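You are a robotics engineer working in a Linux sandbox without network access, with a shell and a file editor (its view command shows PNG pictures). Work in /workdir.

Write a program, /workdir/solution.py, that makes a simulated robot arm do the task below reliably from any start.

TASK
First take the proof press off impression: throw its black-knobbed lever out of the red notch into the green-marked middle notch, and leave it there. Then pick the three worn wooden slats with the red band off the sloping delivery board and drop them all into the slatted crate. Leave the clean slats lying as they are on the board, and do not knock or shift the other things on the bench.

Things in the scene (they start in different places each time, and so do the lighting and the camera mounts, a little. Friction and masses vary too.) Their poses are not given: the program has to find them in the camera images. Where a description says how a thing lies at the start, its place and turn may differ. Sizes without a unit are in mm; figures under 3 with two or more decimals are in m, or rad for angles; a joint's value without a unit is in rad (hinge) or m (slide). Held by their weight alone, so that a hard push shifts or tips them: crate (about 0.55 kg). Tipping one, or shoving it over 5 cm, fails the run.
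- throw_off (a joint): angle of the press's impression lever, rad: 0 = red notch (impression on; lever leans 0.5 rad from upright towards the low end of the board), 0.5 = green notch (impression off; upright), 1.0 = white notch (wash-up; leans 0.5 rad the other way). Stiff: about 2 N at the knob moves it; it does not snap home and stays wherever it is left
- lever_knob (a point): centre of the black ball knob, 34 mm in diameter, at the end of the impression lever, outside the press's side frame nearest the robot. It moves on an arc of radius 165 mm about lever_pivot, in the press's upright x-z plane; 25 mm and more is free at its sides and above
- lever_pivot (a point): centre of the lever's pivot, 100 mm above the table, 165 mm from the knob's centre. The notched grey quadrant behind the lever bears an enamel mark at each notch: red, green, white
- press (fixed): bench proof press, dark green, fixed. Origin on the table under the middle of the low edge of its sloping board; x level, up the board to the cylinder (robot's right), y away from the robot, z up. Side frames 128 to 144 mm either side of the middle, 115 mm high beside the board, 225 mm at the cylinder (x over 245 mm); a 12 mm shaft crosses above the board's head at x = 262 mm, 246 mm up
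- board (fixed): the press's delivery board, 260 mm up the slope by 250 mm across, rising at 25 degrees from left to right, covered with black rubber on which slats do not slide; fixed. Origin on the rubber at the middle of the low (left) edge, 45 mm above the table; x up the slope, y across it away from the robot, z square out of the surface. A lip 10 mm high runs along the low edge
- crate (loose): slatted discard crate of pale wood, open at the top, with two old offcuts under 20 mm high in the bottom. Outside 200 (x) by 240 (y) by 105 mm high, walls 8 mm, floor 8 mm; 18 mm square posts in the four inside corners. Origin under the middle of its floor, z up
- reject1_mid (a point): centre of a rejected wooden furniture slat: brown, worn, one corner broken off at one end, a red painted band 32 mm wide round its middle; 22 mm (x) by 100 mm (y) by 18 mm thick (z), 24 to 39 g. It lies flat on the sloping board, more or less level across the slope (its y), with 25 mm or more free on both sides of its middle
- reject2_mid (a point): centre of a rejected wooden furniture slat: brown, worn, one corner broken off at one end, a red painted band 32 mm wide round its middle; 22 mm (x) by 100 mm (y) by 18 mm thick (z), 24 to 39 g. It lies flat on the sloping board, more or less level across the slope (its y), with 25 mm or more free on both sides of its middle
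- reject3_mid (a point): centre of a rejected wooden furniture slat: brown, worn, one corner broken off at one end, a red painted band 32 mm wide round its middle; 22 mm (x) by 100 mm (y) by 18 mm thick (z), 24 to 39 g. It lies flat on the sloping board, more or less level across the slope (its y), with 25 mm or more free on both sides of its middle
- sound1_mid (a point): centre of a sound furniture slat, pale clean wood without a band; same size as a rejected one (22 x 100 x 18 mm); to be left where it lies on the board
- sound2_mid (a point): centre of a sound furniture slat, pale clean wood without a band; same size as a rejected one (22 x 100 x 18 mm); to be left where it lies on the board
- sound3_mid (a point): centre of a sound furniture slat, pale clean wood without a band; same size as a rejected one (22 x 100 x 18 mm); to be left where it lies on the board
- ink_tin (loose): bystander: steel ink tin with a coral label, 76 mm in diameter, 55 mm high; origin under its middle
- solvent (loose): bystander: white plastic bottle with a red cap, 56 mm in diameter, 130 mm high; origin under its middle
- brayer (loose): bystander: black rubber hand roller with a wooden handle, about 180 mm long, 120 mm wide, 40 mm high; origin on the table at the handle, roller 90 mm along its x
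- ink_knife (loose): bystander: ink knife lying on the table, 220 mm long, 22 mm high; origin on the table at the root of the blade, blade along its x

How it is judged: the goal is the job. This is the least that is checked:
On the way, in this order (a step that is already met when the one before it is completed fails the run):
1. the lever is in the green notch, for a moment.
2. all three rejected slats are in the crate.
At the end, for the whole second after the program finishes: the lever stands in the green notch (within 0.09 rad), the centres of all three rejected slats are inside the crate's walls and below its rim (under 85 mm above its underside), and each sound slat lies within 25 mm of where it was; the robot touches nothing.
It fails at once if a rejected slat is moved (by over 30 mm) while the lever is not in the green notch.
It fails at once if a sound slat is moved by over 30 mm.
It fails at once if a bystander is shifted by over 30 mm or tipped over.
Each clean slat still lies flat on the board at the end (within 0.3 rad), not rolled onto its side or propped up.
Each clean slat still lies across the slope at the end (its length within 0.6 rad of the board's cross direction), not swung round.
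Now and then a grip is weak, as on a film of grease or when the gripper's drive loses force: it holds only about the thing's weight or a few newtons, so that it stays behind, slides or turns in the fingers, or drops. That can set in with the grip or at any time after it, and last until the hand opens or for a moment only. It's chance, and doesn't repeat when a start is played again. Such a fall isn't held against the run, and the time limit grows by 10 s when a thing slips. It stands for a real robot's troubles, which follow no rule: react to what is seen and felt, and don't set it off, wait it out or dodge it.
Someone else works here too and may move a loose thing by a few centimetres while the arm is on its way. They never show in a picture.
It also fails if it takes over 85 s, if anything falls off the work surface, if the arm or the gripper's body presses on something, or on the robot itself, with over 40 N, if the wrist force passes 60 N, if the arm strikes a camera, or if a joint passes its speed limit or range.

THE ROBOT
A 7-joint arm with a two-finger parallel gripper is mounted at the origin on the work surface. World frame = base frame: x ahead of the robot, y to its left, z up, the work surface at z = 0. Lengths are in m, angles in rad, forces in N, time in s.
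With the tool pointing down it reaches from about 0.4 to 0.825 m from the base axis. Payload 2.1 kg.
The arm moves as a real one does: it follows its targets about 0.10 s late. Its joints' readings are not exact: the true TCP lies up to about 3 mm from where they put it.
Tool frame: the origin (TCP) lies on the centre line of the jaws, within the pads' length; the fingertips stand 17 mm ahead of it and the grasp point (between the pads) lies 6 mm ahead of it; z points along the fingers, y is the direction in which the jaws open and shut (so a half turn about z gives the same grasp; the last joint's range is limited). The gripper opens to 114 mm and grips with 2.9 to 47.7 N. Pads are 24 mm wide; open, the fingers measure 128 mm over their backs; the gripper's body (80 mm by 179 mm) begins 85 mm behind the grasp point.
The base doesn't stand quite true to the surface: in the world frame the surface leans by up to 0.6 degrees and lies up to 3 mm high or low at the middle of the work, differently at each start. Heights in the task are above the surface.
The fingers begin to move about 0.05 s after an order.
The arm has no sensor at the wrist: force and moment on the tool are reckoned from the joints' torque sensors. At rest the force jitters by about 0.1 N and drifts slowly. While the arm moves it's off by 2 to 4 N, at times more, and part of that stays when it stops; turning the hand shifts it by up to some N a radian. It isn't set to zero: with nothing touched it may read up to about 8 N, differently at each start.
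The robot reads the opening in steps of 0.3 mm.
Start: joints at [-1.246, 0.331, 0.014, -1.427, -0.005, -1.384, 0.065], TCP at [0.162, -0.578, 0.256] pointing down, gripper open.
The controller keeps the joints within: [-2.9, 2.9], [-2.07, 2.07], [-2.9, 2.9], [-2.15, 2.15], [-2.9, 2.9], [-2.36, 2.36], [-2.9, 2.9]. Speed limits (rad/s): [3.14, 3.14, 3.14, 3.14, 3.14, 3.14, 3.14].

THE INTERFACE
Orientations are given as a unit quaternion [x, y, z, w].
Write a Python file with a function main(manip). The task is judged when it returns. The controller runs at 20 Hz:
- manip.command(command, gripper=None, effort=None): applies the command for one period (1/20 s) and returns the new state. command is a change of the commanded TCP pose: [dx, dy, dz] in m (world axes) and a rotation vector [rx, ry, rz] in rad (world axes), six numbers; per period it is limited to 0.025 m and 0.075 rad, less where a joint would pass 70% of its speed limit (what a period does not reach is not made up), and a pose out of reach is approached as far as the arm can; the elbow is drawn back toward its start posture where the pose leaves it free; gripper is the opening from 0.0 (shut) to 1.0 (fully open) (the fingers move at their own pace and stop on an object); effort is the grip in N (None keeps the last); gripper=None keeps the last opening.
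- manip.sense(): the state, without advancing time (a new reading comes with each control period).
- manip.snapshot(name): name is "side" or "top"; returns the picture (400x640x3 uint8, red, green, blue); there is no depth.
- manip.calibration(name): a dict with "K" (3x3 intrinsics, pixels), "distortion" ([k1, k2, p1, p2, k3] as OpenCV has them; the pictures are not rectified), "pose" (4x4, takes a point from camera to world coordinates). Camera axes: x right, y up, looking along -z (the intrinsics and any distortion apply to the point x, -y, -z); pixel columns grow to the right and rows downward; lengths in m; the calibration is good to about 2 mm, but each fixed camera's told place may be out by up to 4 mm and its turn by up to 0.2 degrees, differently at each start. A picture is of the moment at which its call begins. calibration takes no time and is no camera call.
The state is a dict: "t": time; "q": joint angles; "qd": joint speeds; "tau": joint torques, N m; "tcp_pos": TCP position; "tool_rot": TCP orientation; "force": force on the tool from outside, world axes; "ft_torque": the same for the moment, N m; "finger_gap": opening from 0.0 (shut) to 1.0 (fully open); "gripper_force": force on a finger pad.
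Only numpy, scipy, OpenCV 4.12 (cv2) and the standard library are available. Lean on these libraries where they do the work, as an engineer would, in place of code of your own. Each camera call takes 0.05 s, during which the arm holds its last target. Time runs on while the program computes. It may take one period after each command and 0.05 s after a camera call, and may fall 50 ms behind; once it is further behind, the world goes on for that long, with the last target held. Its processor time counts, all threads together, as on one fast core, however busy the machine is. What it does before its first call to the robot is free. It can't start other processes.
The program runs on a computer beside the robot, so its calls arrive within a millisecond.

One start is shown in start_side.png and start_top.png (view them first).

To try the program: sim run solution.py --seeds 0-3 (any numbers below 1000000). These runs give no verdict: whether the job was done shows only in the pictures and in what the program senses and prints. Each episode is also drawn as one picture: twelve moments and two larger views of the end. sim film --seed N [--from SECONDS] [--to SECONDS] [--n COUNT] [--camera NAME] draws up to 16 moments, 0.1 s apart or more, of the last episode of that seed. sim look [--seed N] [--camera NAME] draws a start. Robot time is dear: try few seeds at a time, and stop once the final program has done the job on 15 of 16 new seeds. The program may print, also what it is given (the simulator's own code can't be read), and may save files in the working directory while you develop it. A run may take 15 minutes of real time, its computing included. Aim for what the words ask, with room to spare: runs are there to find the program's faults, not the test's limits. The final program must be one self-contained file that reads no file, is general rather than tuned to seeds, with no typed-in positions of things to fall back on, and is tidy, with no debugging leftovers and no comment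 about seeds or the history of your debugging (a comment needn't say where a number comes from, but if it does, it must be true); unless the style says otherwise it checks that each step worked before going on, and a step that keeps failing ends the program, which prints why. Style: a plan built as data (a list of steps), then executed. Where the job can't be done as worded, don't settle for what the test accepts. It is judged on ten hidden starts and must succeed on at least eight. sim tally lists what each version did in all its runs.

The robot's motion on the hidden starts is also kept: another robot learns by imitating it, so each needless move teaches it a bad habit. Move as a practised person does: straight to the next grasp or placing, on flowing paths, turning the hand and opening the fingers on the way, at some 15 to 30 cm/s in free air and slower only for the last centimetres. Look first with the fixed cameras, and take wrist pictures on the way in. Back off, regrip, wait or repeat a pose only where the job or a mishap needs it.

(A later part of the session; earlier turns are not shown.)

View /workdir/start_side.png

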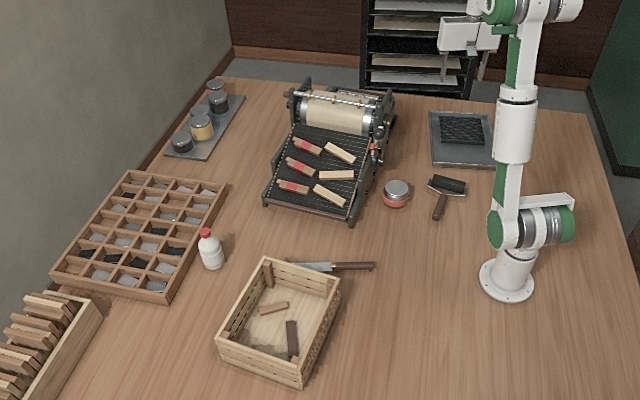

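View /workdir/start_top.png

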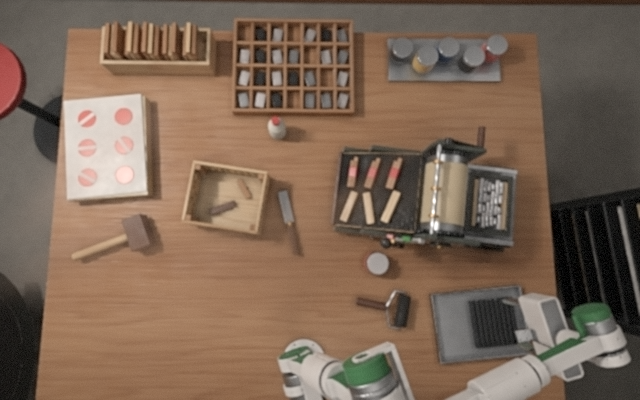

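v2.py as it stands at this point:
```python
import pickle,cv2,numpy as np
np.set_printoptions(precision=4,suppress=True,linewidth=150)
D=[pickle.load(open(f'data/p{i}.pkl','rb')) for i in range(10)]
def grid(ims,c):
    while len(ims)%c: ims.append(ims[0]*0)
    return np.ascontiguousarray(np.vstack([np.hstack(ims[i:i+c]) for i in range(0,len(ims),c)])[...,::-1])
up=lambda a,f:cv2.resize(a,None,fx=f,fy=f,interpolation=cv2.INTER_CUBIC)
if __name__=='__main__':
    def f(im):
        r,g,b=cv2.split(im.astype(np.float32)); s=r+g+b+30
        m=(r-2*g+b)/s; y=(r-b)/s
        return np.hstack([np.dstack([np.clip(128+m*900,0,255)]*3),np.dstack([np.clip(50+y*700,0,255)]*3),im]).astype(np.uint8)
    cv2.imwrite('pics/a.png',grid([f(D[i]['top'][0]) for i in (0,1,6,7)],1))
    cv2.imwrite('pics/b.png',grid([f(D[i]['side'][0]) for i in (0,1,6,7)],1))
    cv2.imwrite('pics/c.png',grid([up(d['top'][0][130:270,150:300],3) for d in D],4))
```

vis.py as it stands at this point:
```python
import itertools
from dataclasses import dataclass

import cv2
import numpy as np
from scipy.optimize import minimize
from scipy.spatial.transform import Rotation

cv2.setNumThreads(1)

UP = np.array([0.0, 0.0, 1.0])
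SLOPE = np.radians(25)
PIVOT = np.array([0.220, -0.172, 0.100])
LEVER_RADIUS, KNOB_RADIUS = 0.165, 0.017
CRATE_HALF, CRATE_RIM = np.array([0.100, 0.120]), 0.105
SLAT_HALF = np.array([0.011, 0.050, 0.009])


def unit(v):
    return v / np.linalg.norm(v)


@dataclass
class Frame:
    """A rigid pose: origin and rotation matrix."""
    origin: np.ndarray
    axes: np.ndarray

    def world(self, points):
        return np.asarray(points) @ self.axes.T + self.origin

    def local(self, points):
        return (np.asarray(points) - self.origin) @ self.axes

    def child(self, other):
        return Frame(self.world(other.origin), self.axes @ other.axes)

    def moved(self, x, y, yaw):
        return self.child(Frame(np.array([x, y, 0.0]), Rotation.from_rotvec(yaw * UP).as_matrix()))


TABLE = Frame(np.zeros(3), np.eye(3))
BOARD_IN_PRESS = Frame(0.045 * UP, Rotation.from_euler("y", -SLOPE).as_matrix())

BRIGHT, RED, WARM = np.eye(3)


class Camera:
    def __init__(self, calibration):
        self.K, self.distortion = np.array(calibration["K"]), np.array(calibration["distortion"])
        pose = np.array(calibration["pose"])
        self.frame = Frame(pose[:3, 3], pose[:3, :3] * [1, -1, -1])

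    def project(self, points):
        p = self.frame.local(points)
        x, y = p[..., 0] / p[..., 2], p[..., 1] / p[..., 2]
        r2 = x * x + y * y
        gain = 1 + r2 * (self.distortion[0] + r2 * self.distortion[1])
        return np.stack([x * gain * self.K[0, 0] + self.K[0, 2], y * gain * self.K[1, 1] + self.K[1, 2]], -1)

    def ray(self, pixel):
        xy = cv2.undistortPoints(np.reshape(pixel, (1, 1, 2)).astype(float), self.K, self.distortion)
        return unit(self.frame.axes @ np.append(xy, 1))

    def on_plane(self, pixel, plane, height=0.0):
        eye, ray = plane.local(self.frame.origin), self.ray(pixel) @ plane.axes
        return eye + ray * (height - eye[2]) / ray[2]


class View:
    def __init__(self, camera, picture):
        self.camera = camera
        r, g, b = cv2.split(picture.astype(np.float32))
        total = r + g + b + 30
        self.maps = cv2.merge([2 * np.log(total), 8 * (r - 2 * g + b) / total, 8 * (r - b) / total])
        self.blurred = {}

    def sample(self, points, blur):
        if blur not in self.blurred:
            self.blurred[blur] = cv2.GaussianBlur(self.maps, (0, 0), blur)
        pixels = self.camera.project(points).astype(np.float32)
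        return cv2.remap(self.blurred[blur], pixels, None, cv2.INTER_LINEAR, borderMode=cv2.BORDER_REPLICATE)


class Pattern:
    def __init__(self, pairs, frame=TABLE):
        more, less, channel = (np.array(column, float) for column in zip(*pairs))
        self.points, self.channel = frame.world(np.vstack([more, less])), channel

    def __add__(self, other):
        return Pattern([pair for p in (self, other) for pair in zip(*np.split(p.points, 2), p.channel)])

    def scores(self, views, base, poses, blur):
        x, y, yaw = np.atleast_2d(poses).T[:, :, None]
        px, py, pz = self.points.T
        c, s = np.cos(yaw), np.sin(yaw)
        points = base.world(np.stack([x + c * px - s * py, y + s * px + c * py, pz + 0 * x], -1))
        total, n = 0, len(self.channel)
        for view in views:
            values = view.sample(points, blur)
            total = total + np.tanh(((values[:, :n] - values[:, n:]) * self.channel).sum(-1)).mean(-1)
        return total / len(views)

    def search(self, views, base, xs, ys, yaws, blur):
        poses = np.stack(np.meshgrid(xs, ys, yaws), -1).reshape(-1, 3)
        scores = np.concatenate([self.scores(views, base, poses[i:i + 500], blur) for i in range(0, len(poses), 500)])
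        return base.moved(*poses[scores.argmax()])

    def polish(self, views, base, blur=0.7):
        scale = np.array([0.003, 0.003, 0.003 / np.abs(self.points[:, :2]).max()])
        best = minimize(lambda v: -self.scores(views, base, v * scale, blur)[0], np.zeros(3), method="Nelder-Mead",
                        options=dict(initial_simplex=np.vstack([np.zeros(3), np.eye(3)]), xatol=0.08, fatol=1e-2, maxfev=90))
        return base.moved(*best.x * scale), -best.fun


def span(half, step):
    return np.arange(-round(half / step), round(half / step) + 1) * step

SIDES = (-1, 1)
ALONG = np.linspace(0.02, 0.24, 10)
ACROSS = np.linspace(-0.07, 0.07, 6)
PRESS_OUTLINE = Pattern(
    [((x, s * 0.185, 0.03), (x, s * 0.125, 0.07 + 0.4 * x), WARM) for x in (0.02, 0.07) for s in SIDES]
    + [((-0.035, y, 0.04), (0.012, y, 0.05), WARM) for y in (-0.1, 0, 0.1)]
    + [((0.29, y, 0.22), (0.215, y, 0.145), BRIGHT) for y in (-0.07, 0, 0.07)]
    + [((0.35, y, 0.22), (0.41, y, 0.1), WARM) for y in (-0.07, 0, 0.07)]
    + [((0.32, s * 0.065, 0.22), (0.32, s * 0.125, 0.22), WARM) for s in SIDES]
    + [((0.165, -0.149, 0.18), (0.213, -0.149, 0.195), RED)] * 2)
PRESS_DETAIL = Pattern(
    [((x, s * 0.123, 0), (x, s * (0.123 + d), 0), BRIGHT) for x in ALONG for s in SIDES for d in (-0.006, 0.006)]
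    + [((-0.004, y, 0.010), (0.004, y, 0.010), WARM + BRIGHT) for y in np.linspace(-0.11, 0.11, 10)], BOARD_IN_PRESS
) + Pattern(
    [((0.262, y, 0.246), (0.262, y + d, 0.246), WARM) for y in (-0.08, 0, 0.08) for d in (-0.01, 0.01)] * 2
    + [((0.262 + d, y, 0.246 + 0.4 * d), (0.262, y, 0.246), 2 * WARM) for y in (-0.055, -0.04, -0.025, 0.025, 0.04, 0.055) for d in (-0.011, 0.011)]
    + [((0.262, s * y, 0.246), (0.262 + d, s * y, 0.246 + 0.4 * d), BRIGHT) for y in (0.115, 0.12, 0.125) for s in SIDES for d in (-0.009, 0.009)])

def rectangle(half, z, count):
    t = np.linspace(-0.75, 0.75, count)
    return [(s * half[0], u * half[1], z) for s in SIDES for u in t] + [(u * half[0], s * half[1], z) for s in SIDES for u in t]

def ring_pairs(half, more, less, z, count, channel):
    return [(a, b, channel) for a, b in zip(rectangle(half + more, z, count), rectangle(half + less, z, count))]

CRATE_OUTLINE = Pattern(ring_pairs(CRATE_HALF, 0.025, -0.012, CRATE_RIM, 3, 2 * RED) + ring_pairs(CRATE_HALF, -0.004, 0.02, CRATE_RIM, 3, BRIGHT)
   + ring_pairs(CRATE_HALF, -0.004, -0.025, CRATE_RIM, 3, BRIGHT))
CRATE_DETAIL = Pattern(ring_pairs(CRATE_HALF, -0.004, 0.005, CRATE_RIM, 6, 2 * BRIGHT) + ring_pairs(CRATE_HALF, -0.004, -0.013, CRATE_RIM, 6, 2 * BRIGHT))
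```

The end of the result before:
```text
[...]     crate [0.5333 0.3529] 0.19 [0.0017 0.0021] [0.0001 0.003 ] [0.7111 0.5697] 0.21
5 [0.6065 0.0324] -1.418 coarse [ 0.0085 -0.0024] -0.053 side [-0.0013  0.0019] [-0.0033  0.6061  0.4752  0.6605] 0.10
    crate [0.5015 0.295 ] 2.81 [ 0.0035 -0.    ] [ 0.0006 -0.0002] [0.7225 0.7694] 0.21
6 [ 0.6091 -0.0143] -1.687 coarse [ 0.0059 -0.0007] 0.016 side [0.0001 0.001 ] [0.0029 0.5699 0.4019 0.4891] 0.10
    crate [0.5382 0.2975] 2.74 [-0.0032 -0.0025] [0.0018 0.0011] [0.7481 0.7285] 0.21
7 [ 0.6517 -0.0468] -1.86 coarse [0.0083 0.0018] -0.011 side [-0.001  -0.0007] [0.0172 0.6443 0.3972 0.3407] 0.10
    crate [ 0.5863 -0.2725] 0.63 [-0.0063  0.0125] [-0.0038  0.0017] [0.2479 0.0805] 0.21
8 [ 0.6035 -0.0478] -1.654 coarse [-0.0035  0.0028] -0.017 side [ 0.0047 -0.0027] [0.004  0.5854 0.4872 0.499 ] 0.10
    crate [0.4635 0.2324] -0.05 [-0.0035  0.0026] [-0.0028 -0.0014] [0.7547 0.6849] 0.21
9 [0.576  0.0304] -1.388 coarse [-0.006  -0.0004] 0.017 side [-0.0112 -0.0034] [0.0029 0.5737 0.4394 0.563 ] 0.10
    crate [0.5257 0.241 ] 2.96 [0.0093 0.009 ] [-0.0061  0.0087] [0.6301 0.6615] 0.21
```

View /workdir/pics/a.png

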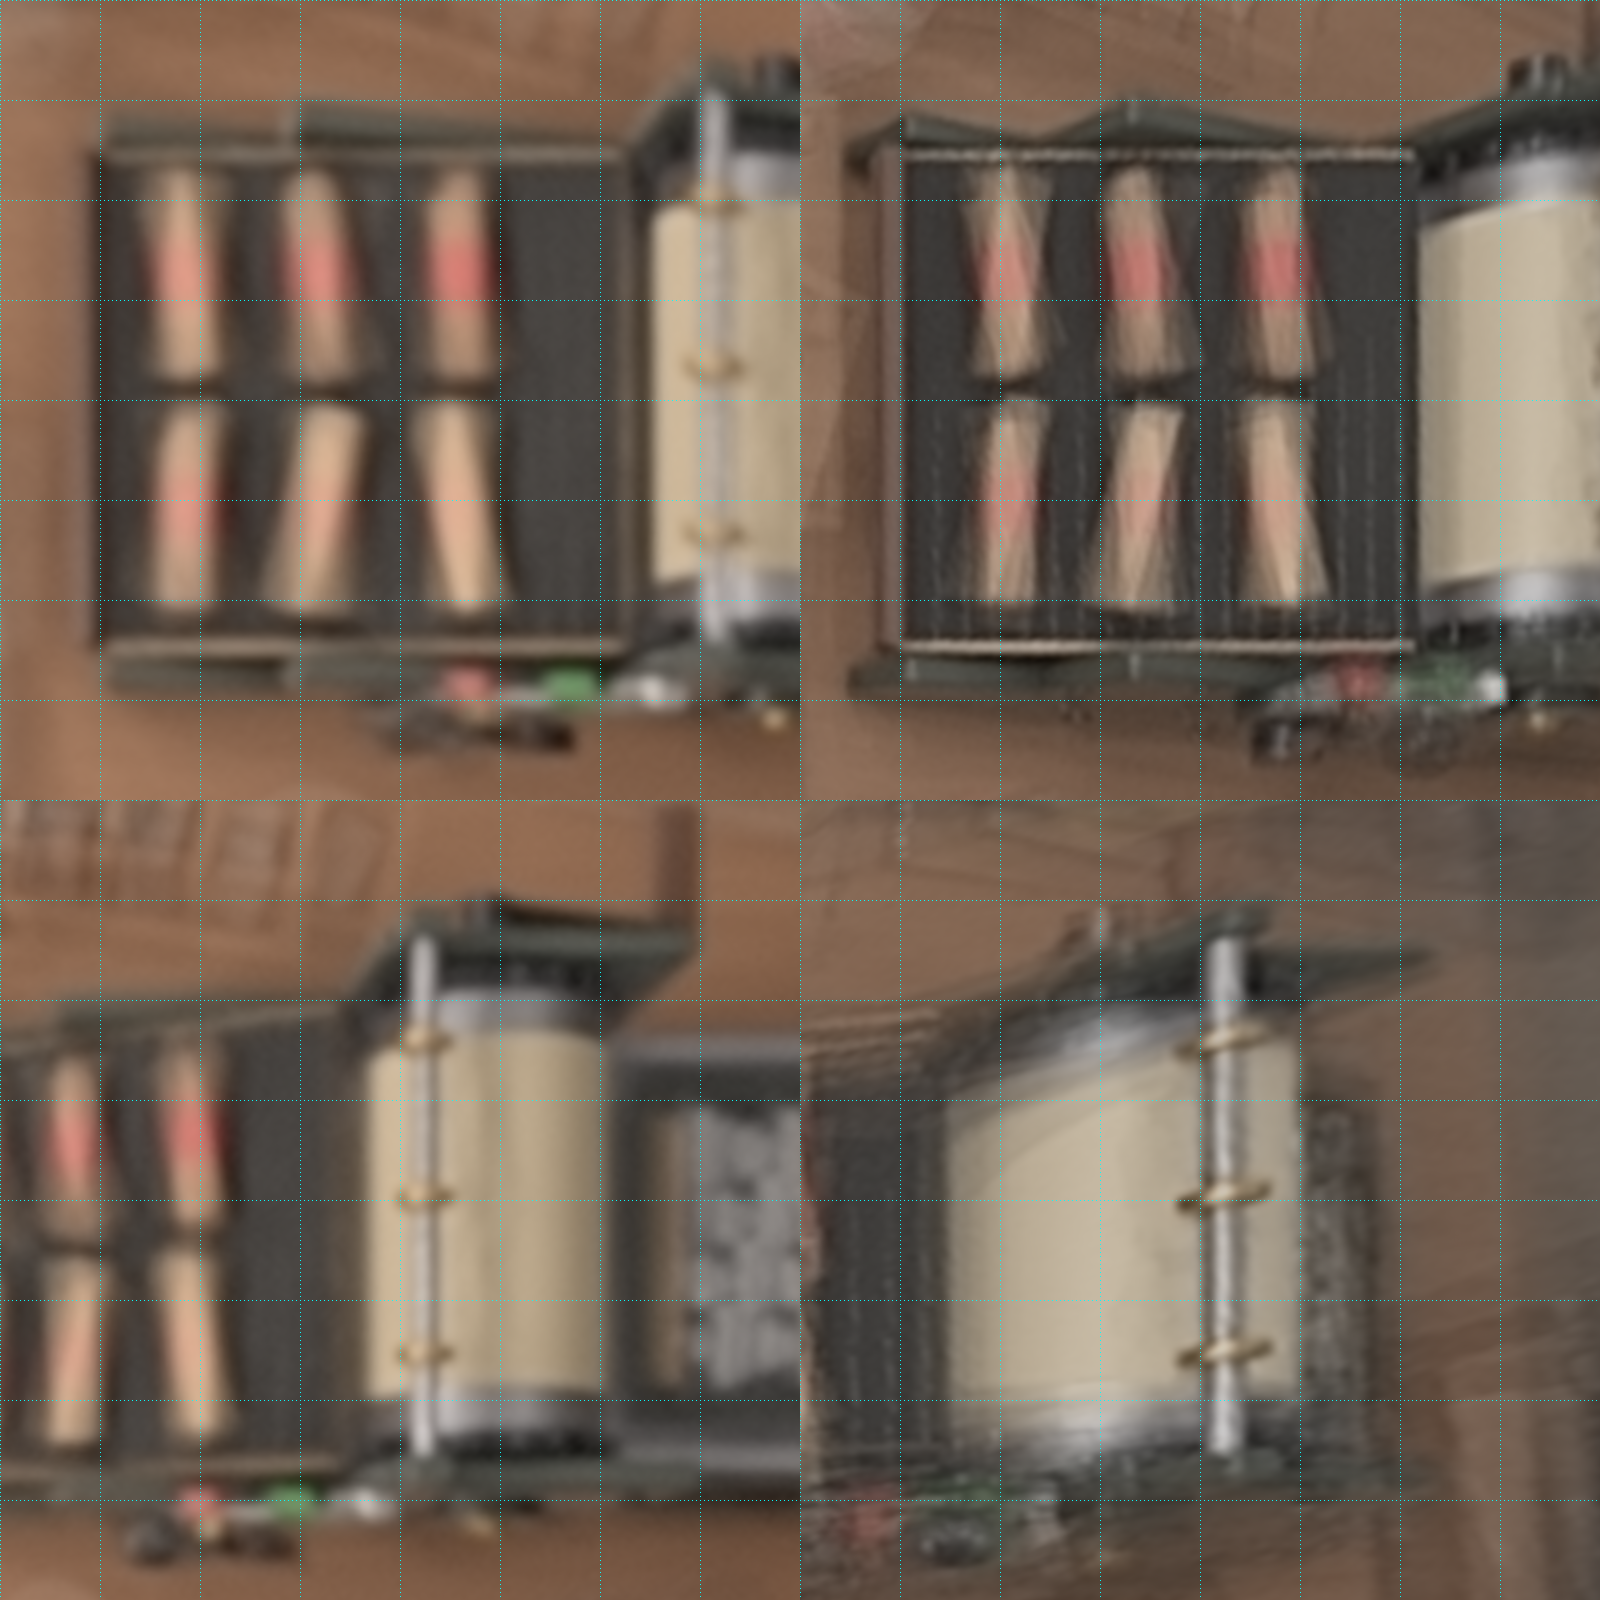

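```bash
cd /workdir; cat > solution.py <<'E'
"""Throw the proof press's lever into the green notch, then crate the three red-banded slats.

Things are found by matching small 3-D contrast patterns against the two fixed cameras.
The job is a list of steps (PLAN); each step checks its own result and is repeated if that fails.
"""
from dataclasses import dataclass, field

import cv2
import numpy as np
from scipy.ndimage import maximum_filter
from scipy.optimize import minimize
from scipy.spatial.transform import Rotation

cv2.setNumThreads(1)


class StepFailed(Exception):
    """A step did not do what it was meant to."""


# ---------------------------------------------------------------- geometry

UP = np.array([0.0, 0.0, 1.0])
SIDES = (-1, 1)


def unit(vector):
    return vector / np.linalg.norm(vector)


def span(half, step):
    """Evenly spaced values from -half to half."""
    return np.arange(-round(half / step), round(half / step) + 1) * step


def ease(fraction):
    fraction = np.clip(fraction, 0, 1)
    return fraction * fraction * (3 - 2 * fraction)


@dataclass
class Frame:
    """A rigid pose: an origin and a matrix whose columns are the axes."""
    origin: np.ndarray
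    axes: np.ndarray

    def world(self, points):
        return np.asarray(points) @ self.axes.T + self.origin

    def local(self, points):
        return (np.asarray(points) - self.origin) @ self.axes

    def child(self, other):
        return Frame(self.world(other.origin), self.axes @ other.axes)

    def moved(self, x=0.0, y=0.0, yaw=0.0, z=0.0):
        return self.child(Frame(np.array([x, y, z]), Rotation.from_rotvec(yaw * UP).as_matrix()))


TABLE = Frame(np.zeros(3), np.eye(3))

# The press, in its own frame.
BOARD_IN_PRESS = Frame(0.045 * UP, Rotation.from_euler("y", -25, degrees=True).as_matrix())
BOARD_LENGTH, BOARD_HALF_WIDTH = 0.260, 0.125
PIVOT = np.array([0.210, -0.171, 0.100])
LEVER_RADIUS, KNOB_RADIUS = 0.165, 0.017
GREEN_NOTCH, NOTCH_TOLERANCE = 0.5, 0.07

CRATE_HALF, CRATE_RIM = np.array([0.100, 0.120]), 0.105
SLAT_HALF = np.array([0.011, 0.050, 0.009])


def knob_in_press(angle):
    lean = np.asarray(angle) - GREEN_NOTCH
    return PIVOT + LEVER_RADIUS * np.stack([np.sin(lean), 0 * lean, np.cos(lean)], -1)


# ---------------------------------------------------------------- cameras and patterns

BRIGHT, RED, WARM = np.eye(3)  # the channels of View.maps


class Camera:
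    def __init__(self, calibration):
        self.K, self.distortion = np.array(calibration["K"]), np.array(calibration["distortion"])
        pose = np.array(calibration["pose"])
        self.frame = Frame(pose[:3, 3], pose[:3, :3] * [1, -1, -1])

    def project(self, points):
        """Pixels of world points, with radial distortion; far quicker than cv2.projectPoints on large grids."""
        p = self.frame.local(points)
        x, y = p[..., 0] / p[..., 2], p[..., 1] / p[..., 2]
        r2 = x * x + y * y
        gain = 1 + r2 * (self.distortion[0] + r2 * self.distortion[1])
        return np.stack([x * gain * self.K[0, 0] + self.K[0, 2], y * gain * self.K[1, 1] + self.K[1, 2]], -1)

    def ray(self, pixel):
        xy = cv2.undistortPoints(np.reshape(pixel, (1, 1, 2)).astype(float), self.K, self.distortion)
        return unit(self.frame.axes @ np.append(xy, 1))


class View:
    """One picture, as maps of brightness, redness and warmth whose differences hardly depend on the lighting."""

    def __init__(self, camera, picture):
        self.camera = camera
        r, g, b = cv2.split(picture.astype(np.float32))
        total = r + g + b + 30
        self.maps = cv2.merge([2 * np.log(total), 8 * (r - 2 * g + b) / total, 8 * (r - b) / total])
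        self._blurred = {}

    def blurred(self, sigma):
        if sigma not in self._blurred:
            self._blurred[sigma] = cv2.GaussianBlur(self.maps, (0, 0), sigma)
        return self._blurred[sigma]

    def sample(self, points, blur=0.7):
        pixels = self.camera.project(points).astype(np.float32)
        return cv2.remap(self.blurred(blur), pixels, None, cv2.INTER_LINEAR, borderMode=cv2.BORDER_REPLICATE)

    def red_rays(self):
        """Lines of sight to the red patches that are about the size of a slat's band."""
        mask = (self.blurred(0.7)[..., 1] > 1.3).astype(np.uint8)
        _, _, stats, centres = cv2.connectedComponentsWithStats(mask)
        return [self.camera.ray(c) for c, area in zip(centres[1:], stats[1:, cv2.CC_STAT_AREA]) if 15 <= area <= 700]


class Pattern:
    """Pairs of points on a thing, (more, less, channel): the first shows more of the channel than the second."""

    def __init__(self, pairs):
        more, less, self.channel = (np.array(column, float) for column in zip(*pairs))
        self.points = np.vstack([more, less])

    def scores(self, views, base, poses, blur=0.7):
        """Agreement, -1 to 1, of each (x, y, yaw) pose in the plane of base."""
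        x, y, yaw = np.atleast_2d(poses).T[:, :, None]
        px, py, pz = self.points.T
        c, s = np.cos(yaw), np.sin(yaw)
        points = base.world(np.stack([x + c * px - s * py, y + s * px + c * py, pz + 0 * x], -1))
        total, n = 0, len(self.channel)
        for view in views:
            values = view.sample(points, blur)
            total = total + np.tanh(np.einsum("pnc,nc->pn", values[:, :n] - values[:, n:], self.channel)).mean(-1)
        return total / len(views)

    def search(self, views, base, xs, ys, yaws, blur, keep=1):
        """The best local maxima on a grid of poses."""
        grid = np.stack(np.meshgrid(xs, ys, yaws), -1)
        poses = grid.reshape(-1, 3)
        scores = np.concatenate([self.scores(views, base, poses[i:i + 200], blur) for i in range(0, len(poses), 200)])
        peaks = np.flatnonzero(scores == maximum_filter(scores.reshape(grid.shape[:3]), 5).ravel())
        return [base.moved(*poses[i]) for i in peaks[np.argsort(-scores[peaks])[:keep]]]

    def polish(self, views, base):
        """The nearest best pose and its score."""
        scale = 0.003 * np.array([1, 1, 1 / np.abs(self.points[:, :2]).max()])
        best = minimize(lambda v: -self.scores(views, base, v * scale)[0], np.zeros(3), method="Nelder-Mead",
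                        options=dict(initial_simplex=np.eye(4, 3, -1), xatol=0.1, fatol=0.01, maxfev=70))
        return base.moved(*best.x * scale), -best.fun

    def fit(self, views, base, reach, turn):
        """Search round base, then polish."""
        yaw_step = 0.004 / np.abs(self.points[:, :2]).max()
        start, = self.search(views, base, span(reach, 0.004), span(reach, 0.004), span(turn, yaw_step), 1.2)
        return self.polish(views, start)


def rim_pairs(more, less, count, channel):
    """Pairs round the crate's rim, at two distances outside its outer edge."""
    def ring(offset):
        x, y = CRATE_HALF + offset
        return [point for s in SIDES for u in np.linspace(-0.75, 0.75, count)
                for point in ((s * x, u * y, CRATE_RIM), (u * x, s * y, CRATE_RIM))]
    return [(a, b, channel) for a, b in zip(ring(more), ring(less))]


on_board = BOARD_IN_PRESS.world
PRESS_OUTLINE = Pattern(
    # wooden bench against the dark frames and rubber
    [((x, s * 0.185, 0.03), (x, s * 0.125, 0.07 + 0.4 * x), WARM) for x in (0.02, 0.07) for s in SIDES]
    + [((-0.035, y, 0.04), (0.012, y, 0.05), WARM) for y in (-0.1, 0, 0.1)]
    # the cylinder's paper against the board, the bed and its own steel ends
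    + [((0.29, y, 0.22), (0.215, y, 0.145), BRIGHT) for y in (-0.07, 0, 0.07)]
    + [((0.35, y, 0.22), (0.41, y, 0.1), WARM) for y in (-0.07, 0, 0.07)]
    + [((0.32, s * 0.065, 0.22), (0.32, s * 0.125, 0.22), WARM) for s in SIDES]
    # the red mark against the green one
    + [((0.165, -0.149, 0.18), (0.210, -0.149, 0.195), RED)] * 2)
PRESS_DETAIL = Pattern(
    # the board's pale side edges and its lip
    [(on_board((x, s * 0.123, 0)), on_board((x, s * 0.123 + d, 0)), BRIGHT)
     for x in np.linspace(0.02, 0.24, 10) for s in SIDES for d in (-0.006, 0.006)]
    + [(on_board((-0.004, y, 0.01)), on_board((0.004, y, 0.01)), WARM + BRIGHT) for y in np.linspace(-0.11, 0.11, 10)]
    # the shaft: its brass collars, its grey length over the paper and its bright ends
    + [((0.262, y, 0.246), (0.262, y + d, 0.246), WARM) for y in (-0.08, 0, 0.08) for d in (-0.01, 0.01)] * 2
    + [((0.262 + d, s * y, 0.246 + 0.4 * d), (0.262, s * y, 0.246), 2 * WARM)
       for y in (0.025, 0.04, 0.055) for s in SIDES for d in (-0.011, 0.011)]
    + [((0.262, s * y, 0.246), (0.262 + d, s * y, 0.246 + 0.4 * d), BRIGHT)
       for y in (0.115, 0.12, 0.125) for s in SIDES for d in (-0.009, 0.009)])
CRATE_OUTLINE = Pattern(rim_pairs(0.025, -0.012, 2, 2 * RED) + rim_pairs(-0.004, 0.020, 2, BRIGHT)
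                        + rim_pairs(-0.004, -0.025, 2, BRIGHT))
CRATE_DETAIL = Pattern(rim_pairs(-0.004, 0.005, 4, 2 * BRIGHT) + rim_pairs(-0.004, -0.013, 4, 2 * BRIGHT))
SEEN_HEIGHT = 0.005  # a slat's outline lies between its middle and its top face
SLAT_ON_BOARD = Pattern(
    [((s * 0.007, y, SEEN_HEIGHT), (s * 0.016, y, SEEN_HEIGHT), 0.6 * BRIGHT)
     for y in (-0.036, -0.028, -0.02, -0.007, 0.007, 0.02, 0.028, 0.036) for s in SIDES]
    + [((x, s * 0.011, SEEN_HEIGHT), (x, s * 0.022, SEEN_HEIGHT), RED) for x in (-0.005, 0, 0.005) for s in SIDES])


# ---------------------------------------------------------------- finding things

def nearest_to_lines(eyes, rays, height=None):
    """The point closest to some lines of sight and, if given, to a height; and how far it misses them."""
    rows = [np.eye(3) - np.outer(ray, ray) for ray in rays]
    values = [row @ eye for row, eye in zip(rows, eyes)]
    if height is not None:
        rows, values = rows + [UP[None]], values + [[height]]
    rows, values = np.vstack(rows), np.concatenate(values)
    point = np.linalg.lstsq(rows, values, rcond=None)[0]
    return point, np.linalg.norm(rows @ point - values)


def meet_plane(eye, ray, plane, height):
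    """Where a line of sight reaches a height above a plane, in the plane's coordinates."""
    eye, ray = plane.local(eye), ray @ plane.axes
    return eye + ray * (height - eye[2]) / ray[2]


def find_press(views):
    """The press's frame. The cameras' told places are corrected so that both agree with it."""
    starts = PRESS_OUTLINE.search(views[:1], TABLE, np.arange(0.35, 0.85, 0.015), span(0.4, 0.015),
                                  -np.pi / 2 + span(0.7, 0.1), 2.5, keep=2)
    rough, score = max((PRESS_DETAIL.fit(views, start, 0.028, 0.09) for start in starts), key=lambda fit: fit[1])
    if score < 0.2:
        raise StepFailed("the press is not to be seen")
    fits = [PRESS_DETAIL.fit([view], rough, 0.012, 0.015)[0] for view in views]
    middle = on_board((BOARD_LENGTH / 2, 0, 0))
    seen = [fit.world(middle) for fit in fits]
    eyes = [view.camera.frame.origin for view in views]
    agreed, _ = nearest_to_lines(eyes, [unit(point - eye) for point, eye in zip(seen, eyes)], middle[2])
    for view, point in zip(views, seen):
        view.camera.frame.origin = view.camera.frame.origin + agreed - point
    axes = Rotation.from_matrix([fit.axes for fit in fits]).mean().as_matrix()
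    return Frame(agreed - axes @ middle, axes)


def find_crate(top):
    starts = CRATE_OUTLINE.search([top], TABLE, np.arange(0.25, 0.85, 0.016), span(0.6, 0.016),
                                  np.arange(0, np.pi, 0.17), 2.5, keep=5)
    crate, score = max((CRATE_DETAIL.fit([top], start, 0.02, 0.15) for start in starts), key=lambda fit: fit[1])
    if score < 0.45:
        raise StepFailed("the crate is not to be seen")
    return crate


def find_lever(view, press):
    """The lever's angle and how clearly the knob's outline shows there, 0 to 1."""
    angles = np.arange(-0.15, 1.1, 0.005)
    knobs = press.world(knob_in_press(angles))
    sight = unit(press.world(PIVOT + LEVER_RADIUS * UP) - view.camera.frame.origin)
    across = unit(np.cross(sight, press.axes[:, 0]))
    ring = Rotation.from_rotvec(np.outer(np.linspace(0, 2 * np.pi, 24, endpoint=False), sight)).apply(across)
    inside, outside = (view.sample(knobs[:, None] + (KNOB_RADIUS + d) * ring) for d in (-0.004, 0.004))
    scores = np.tanh((outside - inside) @ (1.5 * BRIGHT + 0.5 * WARM)).mean(1)
    return angles[scores.argmax()], scores.max()


def find_rejects_on_board(views, board):
    """Frames of the red-banded slats that lie flat on the board and show in the first view."""
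    found = []
    for ray in views[0].red_rays():
        x, y, _ = meet_plane(views[0].camera.frame.origin, ray, board, SLAT_HALF[2] + SEEN_HEIGHT)
        if 0 < x < BOARD_LENGTH and abs(y) < BOARD_HALF_WIDTH - 0.01:
            slat, score = SLAT_ON_BOARD.fit(views, board.moved(x, y, z=SLAT_HALF[2]), 0.004, np.pi / 2)
            if score > 0.4:
                found.append(slat)
    return found


# ---------------------------------------------------------------- moving

PERIOD = 0.05
FULL_OPENING = 0.114
FINGERTIP = 0.017  # ahead of the TCP
FREE_SPEED, CLOSE_SPEED, ACCELERATION, TURN_SPEED = 0.28, 0.06, 0.7, 1.0


def hand_at(position, approach, jaw_axis, like):
    """A hand pose; of the two that give the same grasp, the one whose jaw axis is nearer to like."""
    y = unit(jaw_axis - approach * (jaw_axis @ approach))
    y = y if y @ like >= 0 else -y
    return Frame(np.asarray(position), np.column_stack([np.cross(y, approach), y, approach]))


def rounded(corners, radius):
    """Points along a polyline whose corners are cut by parabolas."""
    points, u = [corners[0]], np.linspace(0, 1, 12)[:, None]
    for i, corner in enumerate(corners[1:-1], 1):
        ends = []
        for j in (i - 1, i + 1):
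            leg = corners[j] - corner
            share = 0.65 if j in (0, len(corners) - 1) else 0.5
            ends.append(corner + leg * min(share, radius / max(np.linalg.norm(leg), 1e-6)))
        points.extend((1 - u) ** 2 * ends[0] + 2 * u * (1 - u) * corner + u ** 2 * ends[1])
    return np.array(points + [corners[-1]])


class Move:
    """A timed path from rest to rest. The hand keeps its attitude over the first and last straight[0], straight[1] m."""

    def __init__(self, start, via, goal, straight=(0.0, 0.0), slow=0.0, speed=FREE_SPEED):
        path = rounded([start.origin, *via, goal.origin], 0.07)
        lengths = np.append(0, np.cumsum(np.linalg.norm(np.diff(path, axis=0), axis=1) + 1e-7))
        self.length, self.start, self.goal = lengths[-1], start, goal
        self.distance = self.length * ease(np.linspace(0, 1, 200))
        self.points = np.column_stack([np.interp(self.distance, lengths, column) for column in path.T])
        self.turn = Rotation.from_matrix(goal.axes @ start.axes.T).as_rotvec()
        before, after = np.minimum(straight, 0.3 * self.length)
        self.turned = ease((self.distance - before) / (self.length - before - after))
        steps = np.diff(self.distance)
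        done = self.distance[:-1] + steps / 2
        left = self.length - done
        limits = [np.full_like(done, speed), np.sqrt(2 * ACCELERATION * np.minimum(done, left))]
        if slow:
            limits.append(np.sqrt(CLOSE_SPEED ** 2 + 2 * ACCELERATION * np.maximum(left - slow, 0)))
        durations = np.maximum(steps / np.min(limits, 0), np.diff(self.turned) * np.linalg.norm(self.turn) / TURN_SPEED)
        self.times = np.append(0, np.cumsum(durations))

    def at(self, time):
        """The pose and the distance still to go."""
        *position, turned, distance = (np.interp(time, self.times, column)
                                       for column in (*self.points.T, self.turned, self.distance))
        axes = Rotation.from_rotvec(turned * self.turn).as_matrix() @ self.start.axes
        return Frame(np.array(position), axes), self.length - distance


class Robot:
    def __init__(self, manip):
        self.manip = manip
        self.cameras = {name: Camera(manip.calibration(name)) for name in ("top", "side")}
        self.state = manip.sense()
        self.target = self.pose

    @property
    def pose(self):
        return Frame(np.array(self.state["tcp_pos"]), Rotation.from_quat(self.state["tool_rot"]).as_matrix())

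    @property
    def gap(self):
        return self.state["finger_gap"] * FULL_OPENING

    def look(self, name):
        return View(self.cameras[name], self.manip.snapshot(name))

    def step(self, pose=None, opening=None, effort=None):
        """One control period towards a pose."""
        pose = pose or self.target
        shift, turn = pose.origin - self.target.origin, Rotation.from_matrix(pose.axes @ self.target.axes.T).as_rotvec()
        share = 1 / max(1, np.linalg.norm(shift) / 0.024, np.linalg.norm(turn) / 0.07)
        self.target = Frame(self.target.origin + share * shift,
                            Rotation.from_rotvec(share * turn).as_matrix() @ self.target.axes)
        gripper = None if opening is None else opening / FULL_OPENING
        self.state = self.manip.command(share * np.append(shift, turn), gripper=gripper, effort=effort)

    def run(self, move, watch=None):
        """Follow a move, calling watch(distance to go) after every period."""
        for time in np.arange(PERIOD, move.times[-1] + PERIOD, PERIOD):
            pose, left = move.at(time)
            self.step(pose)
            if watch:
                watch(left)

    def wait(self, periods, **kw):
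        for _ in range(periods):
            self.step(**kw)


def main(manip):
    r = Robot(manip)
    views = [r.look("top"), r.look("side")]
    press = find_press(views)
    board = press.child(BOARD_IN_PRESS)
    crate = find_crate(views[0])
    angle, _ = find_lever(views[0], press)
    slats = find_rejects_on_board(views, board)
    print(angle, _, find_lever(views[1], press), [board.local(s.origin) for s in slats])
    ex = press.axes[:, 0]
    knob = lambda a: hand_at(press.world(knob_in_press(a)) + 0.006 * UP, -UP, ex, ex)
    g = knob(angle)
    r.step(opening=0.058)
    r.run(Move(r.target, [g.origin + 0.07 * UP], g, (0, 0.05), 0.025))
    r.wait(2); r.wait(8, opening=0, effort=8)
    r.run(Move(r.target, [knob(a).origin for a in np.linspace(angle, 0.5, 6)[1:-1]], knob(0.5), speed=0.12))
    r.wait(3); r.wait(5, opening=0.05)
    via = [r.target.origin + 0.05 * UP + 0.015 * press.axes[:, 1]]
    for k, s in enumerate(slats):
        n = s.axes[:, 2]
        g = hand_at(s.origin + n * (FINGERTIP - 0.004), -n, s.axes[:, 0], ex)
        r.step(opening=0.044)
        r.run(Move(r.target, via + [g.origin + 0.08 * n], g, (0.04, 0.05), 0.025))
        r.wait(2); r.wait(8, opening=0, effort=20)
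        d = hand_at(crate.world((0, 0, 0.09)) + crate.axes[:, 1] * np.sign(crate.axes[1, 1]) * (0.04 - 0.04 * k), -UP, crate.axes[:, 1], ex)
        r.run(Move(r.target, [g.origin + n * (0.2 - g.origin[2]) / n[2], d.origin + 0.1 * UP], d, (0.04, 0.04)))
        r.wait(2); r.wait(5, opening=0.044)
        via = [d.origin + 0.08 * UP]
    r.run(Move(r.target, [], Frame(r.target.origin + 0.1 * UP, r.target.axes)))
    r.wait(3)
E
cat > rec_tail.py <<'E'

import pickle as _pk, time as _tm
_main = main
class _Rec:
    def __init__(s, m): s.m=m; s.log=[]; s.pics=[]; s.n=0; s.cal={n:m.calibration(n) for n in('top','side')}
    def sense(s): return s.m.sense()
    def calibration(s,n): return s.m.calibration(n)
    def snapshot(s,n):
        st=s.m.sense(); p=s.m.snapshot(n); s.pics.append((n,st,p)); return p
    def command(s,c,gripper=None,effort=None):
        gripper=_inject(s,gripper)
        st=s.m.command(c,gripper=gripper,effort=effort); s.log.append((np.array(c),gripper,st)); s.n+=1
        if _EVERY and s.n%_EVERY==0: s.snapshot('top'); s.snapshot('side')
        return st
def main(manip):
    r=_Rec(manip)
    try: _main(r)
    finally:
        r.snapshot('top'); r.snapshot('side')
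        k='%d'%(r.cal['top']['pose'][0,3]*1e7); print('rec',k,'t',manip.sense()['t'])
        _pk.dump(dict(log=r.log,pics=r.pics,cal=r.cal),open('data/r%s.pkl'%k,'wb'))
E
cat > mk.sh <<'E'
# usage: mk.sh every [inject file]
cat solution.py rec_tail.py > dev.py; echo "_EVERY=$1" >> dev.py
if [ -n "$2" ]; then cat $2 >> dev.py; else echo "def _inject(s,g): return g" >> dev.py; fi
E
cat > v5.py <<'E'
from v2 import *
from solution import *
import time
for i,d in enumerate(D):
    t0=time.time()
    V=[View(Camera(d['c'+n]),d[n][0]) for n in('top','side')]
    p=find_press(V);t1=time.time();c=find_crate(V[0]);t2=time.time();b=p.child(BOARD_IN_PRESS)
    s=find_rejects_on_board(V,b);t3=time.time()
    print(i,p.origin,c.origin[:2],np.array([find_lever(v,p) for v in V]).ravel(),np.diff([t0,t1,t2,t3]))
    for q in s:
        o=[SLAT_ON_BOARD.polish([v],q) for v in V]
        ya=lambda f:np.arctan2(*(q.axes.T@f.axes)[[1,0],0])
        print('    ',b.local(q.origin)[:2],[np.r_[q.local(f.origin)[:2]*1000,ya(f),sc].round(2) for f,sc in o])
E
OMP_NUM_THREADS=1 python3 v5.py
```

```text
Traceback (most recent call last):
  File "/workdir/v5.py", line 7, in <module>
    p=find_press(V);t1=time.time();c=find_crate(V[0]);t2=time.time();b=p.child(BOARD_IN_PRESS)
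                                     ~~~~~~~~~~^^^^^^
  File "/workdir/solution.py", line 252, in find_crate
    raise StepFailed("the crate is not to be seen")
solution.StepFailed: the crate is not to be seen
```

```bash
cd /workdir; python3 - <<'E'
s=open('solution.py').read()
a=s.index('def find_crate'); b=s.index('def find_lever')
s=s[:a]+'''def find_crate(top):
    """The crate's frame, from the thin bright rectangle that its rim makes."""
    step, size = 0.004, 45
    xs, ys = np.arange(0.1, 1.0, step), span(0.76, step)
    level = top.sample(np.stack(np.meshgrid(xs, ys, CRATE_RIM), -1)[:, :, 0]) @ BRIGHT
    ridges = cv2.GaussianBlur(np.tanh(3 * cv2.morphologyEx(level, cv2.MORPH_TOPHAT, np.ones((5, 5)))), (0, 0), 1)
    starts = []
    for yaw in np.arange(0, np.pi, 0.08):
        template = np.zeros((2 * size + 1,) * 2, np.float32)
        corners = cv2.boxPoints(((size, size), tuple(2 * (CRATE_HALF - 0.004) / step), np.degrees(yaw)))
        for value, width in ((-1, 9), (3, 2)):
            cv2.polylines(template, [corners.round().astype(int)], True, value, width)
        _, score, _, (i, j) = cv2.minMaxLoc(cv2.matchTemplate(ridges.astype(np.float32), template, cv2.TM_CCORR))
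        starts.append((score, xs[i + size], ys[j + size], yaw))
    fits = [CRATE_RIM_LINE.fit([top], TABLE.moved(*start[1:]), 0.008, 0.06) for start in sorted(starts)[-3:]]
    crate, score = max(fits, key=lambda fit: fit[1])
    if score < 0.45:
        raise StepFailed("the crate is not to be seen")
    return crate


'''+s[b:]
a=s.index('CRATE_OUTLINE = '); b=s.index('CRATE_DETAIL = ')
s=s[:a]+s[b:]
s=s.replace('CRATE_DETAIL','CRATE_RIM_LINE')
open('solution.py','w').write(s)
E
OMP_NUM_THREADS=1 python3 v5.py
```

```text
0 [ 0.5794  0.0633 -0.0001] [0.5649 0.2716] [-0.035   0.7489 -0.025   0.9127] [0.1642 0.0614 0.0179]
     [0.1842 0.0605] [array([ 0.85, -0.22,  0.  ,  0.57]), array([-1.46, -0.68,  0.01,  0.72])]
     [0.1107 0.0642] [array([0.15, 0.67, 0.  , 0.59]), array([-0.1 , -0.03,  0.01,  0.77])]
     [0.0497 0.0592] [array([-1.05,  0.94, -0.01,  0.6 ]), array([ 0.39, -0.12, -0.  ,  0.8 ])]
1 [ 0.5778 -0.0112  0.0015] [0.5569 0.3196] [0.29   0.5422 0.     0.5575] [0.1645 0.0491 0.0152]
     [0.1847 0.0598] [array([-0.66,  0.41,  0.  ,  0.63]), array([ 0.68, -0.48, -0.01,  0.84])]
     [0.1124 0.0593] [array([-0.17,  0.23, -0.  ,  0.64]), array([0.21, 0.11, 0.01, 0.8 ])]
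     [ 0.0502 -0.0538] [array([-1.27, -0.45, -0.  ,  0.6 ]), array([1.15, 0.49, 0.01, 0.85])]
2 [ 0.5835 -0.1382 -0.0022] [0.5466 0.3195] [0.015  0.7142 1.01   0.3455] [0.149  0.0476 0.0153]
     [0.0483 0.0606] [array([-1.56, -0.35,  0.01,  0.7 ]), array([ 0.61,  1.62, -0.01,  0.77])]
     [0.1863 0.0639] [array([-0.52, -1.  ,  0.02,  0.76]), array([ 0.16,  0.03, -0.  ,  0.7 ])]
     [ 0.1174 -0.0601] [array([-0.5 , -2.31,  0.01,  0.67]), array([ 0.11,  1.25, -0.  ,  0.79])]
3 [ 0.5349 -0.097  -0.0001] [0.4202 0.2972] [0.065  0.7892 0.05   0.6134] [0.1409 0.0421 0.016 ]
     [0.1866 0.0617] [array([ 0.26, -0.94,  0.01,  0.67]), array([-0.58,  0.1 , -0.01,  0.69])]
     [0.1209 0.0585] [array([ 0.88, -0.43,  0.01,  0.64]), array([-0.39,  0.2 , -0.01,  0.76])]
4 [ 0.6141 -0.0449 -0.0006] [0.5348 0.3532] [-0.05    0.6986 -0.035   0.4178] [0.1433 0.0459 0.0181]
     [0.1833 0.0561] [array([ 1.  , -0.93, -0.03,  0.69]), array([-0.46,  0.69, -0.01,  0.68])]
     [ 0.0545 -0.053 ] [array([ 0.12, -0.1 , -0.01,  0.67]), array([-0.07,  0.1 , -0.  ,  0.77])]
     [ 0.1218 -0.0556] [array([-0.07, -1.37, -0.02,  0.67]), array([-0.09,  0.7 , -0.  ,  0.75])]
5 [ 0.6075  0.0331 -0.0003] [0.5024 0.2952] [0.32   0.42   0.01   0.7485] [0.1511 0.0403 0.009 ]
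     [0.0439 0.0587] [array([-1.64, -0.47, -0.  ,  0.64]), array([ 1.17, -0.94,  0.02,  0.77])]
     [ 0.1806 -0.0615] [array([-0.14, -0.03, -0.01,  0.66]), array([ 0.23,  0.04, -0.  ,  0.73])]
6 [ 0.6094 -0.0142  0.0001] [0.5392 0.2976] [-0.09    0.7551 -0.06    0.2657] [0.148  0.0432 0.0135]
     [0.0506 0.0568] [array([ 0. ,  0. , -0. ,  0.6]), array([ 0.04,  0.17, -0.  ,  0.79])]
     [0.1859 0.0547] [array([-0.38, -0.17, -0.  ,  0.65]), array([0.36, 0.68, 0.01, 0.82])]
     [ 0.1104 -0.0558] [array([-0.67, -0.5 , -0.01,  0.61]), array([0.46, 1.49, 0.01, 0.84])]
7 [ 0.6515 -0.0464 -0.0001] [0.5912 0.2321] [-0.07    0.7196 -0.055   0.4961] [0.1498 0.0415 0.0161]
     [0.1106 0.0607] [array([-0.23, -1.72,  0.01,  0.69]), array([ 0.41,  1.33, -0.  ,  0.75])]
     [0.1776 0.0618] [array([ 0.62, -1.56,  0.01,  0.67]), array([-0.22,  0.63,  0.  ,  0.74])]
     [ 0.0519 -0.0551] [array([ 0.12, -1.73,  0.  ,  0.61]), array([0.06, 0.32, 0.01, 0.77])]
8 [ 0.6016 -0.0491  0.001 ] [0.4618 0.2312] [0.035  0.7154 0.035  0.26  ] [0.144  0.0409 0.0159]
     [0.111  0.0586] [array([ 0.68, -0.87,  0.  ,  0.68]), array([-0.44,  0.13, -0.  ,  0.66])]
     [ 0.1799 -0.0522] [array([-0.03, -0.43, -0.  ,  0.73]), array([ 0.14,  0.99, -0.  ,  0.63])]
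     [ 0.0446 -0.0602] [array([ 0.16, -1.23,  0.01,  0.66]), array([ 0.  ,  0.  , -0.  ,  0.72])]
9 [ 0.5744  0.0327 -0.0026] [0.5241 0.243 ] [-0.025   0.4639 -0.015   0.6334] [0.139  0.0405 0.0051]
```

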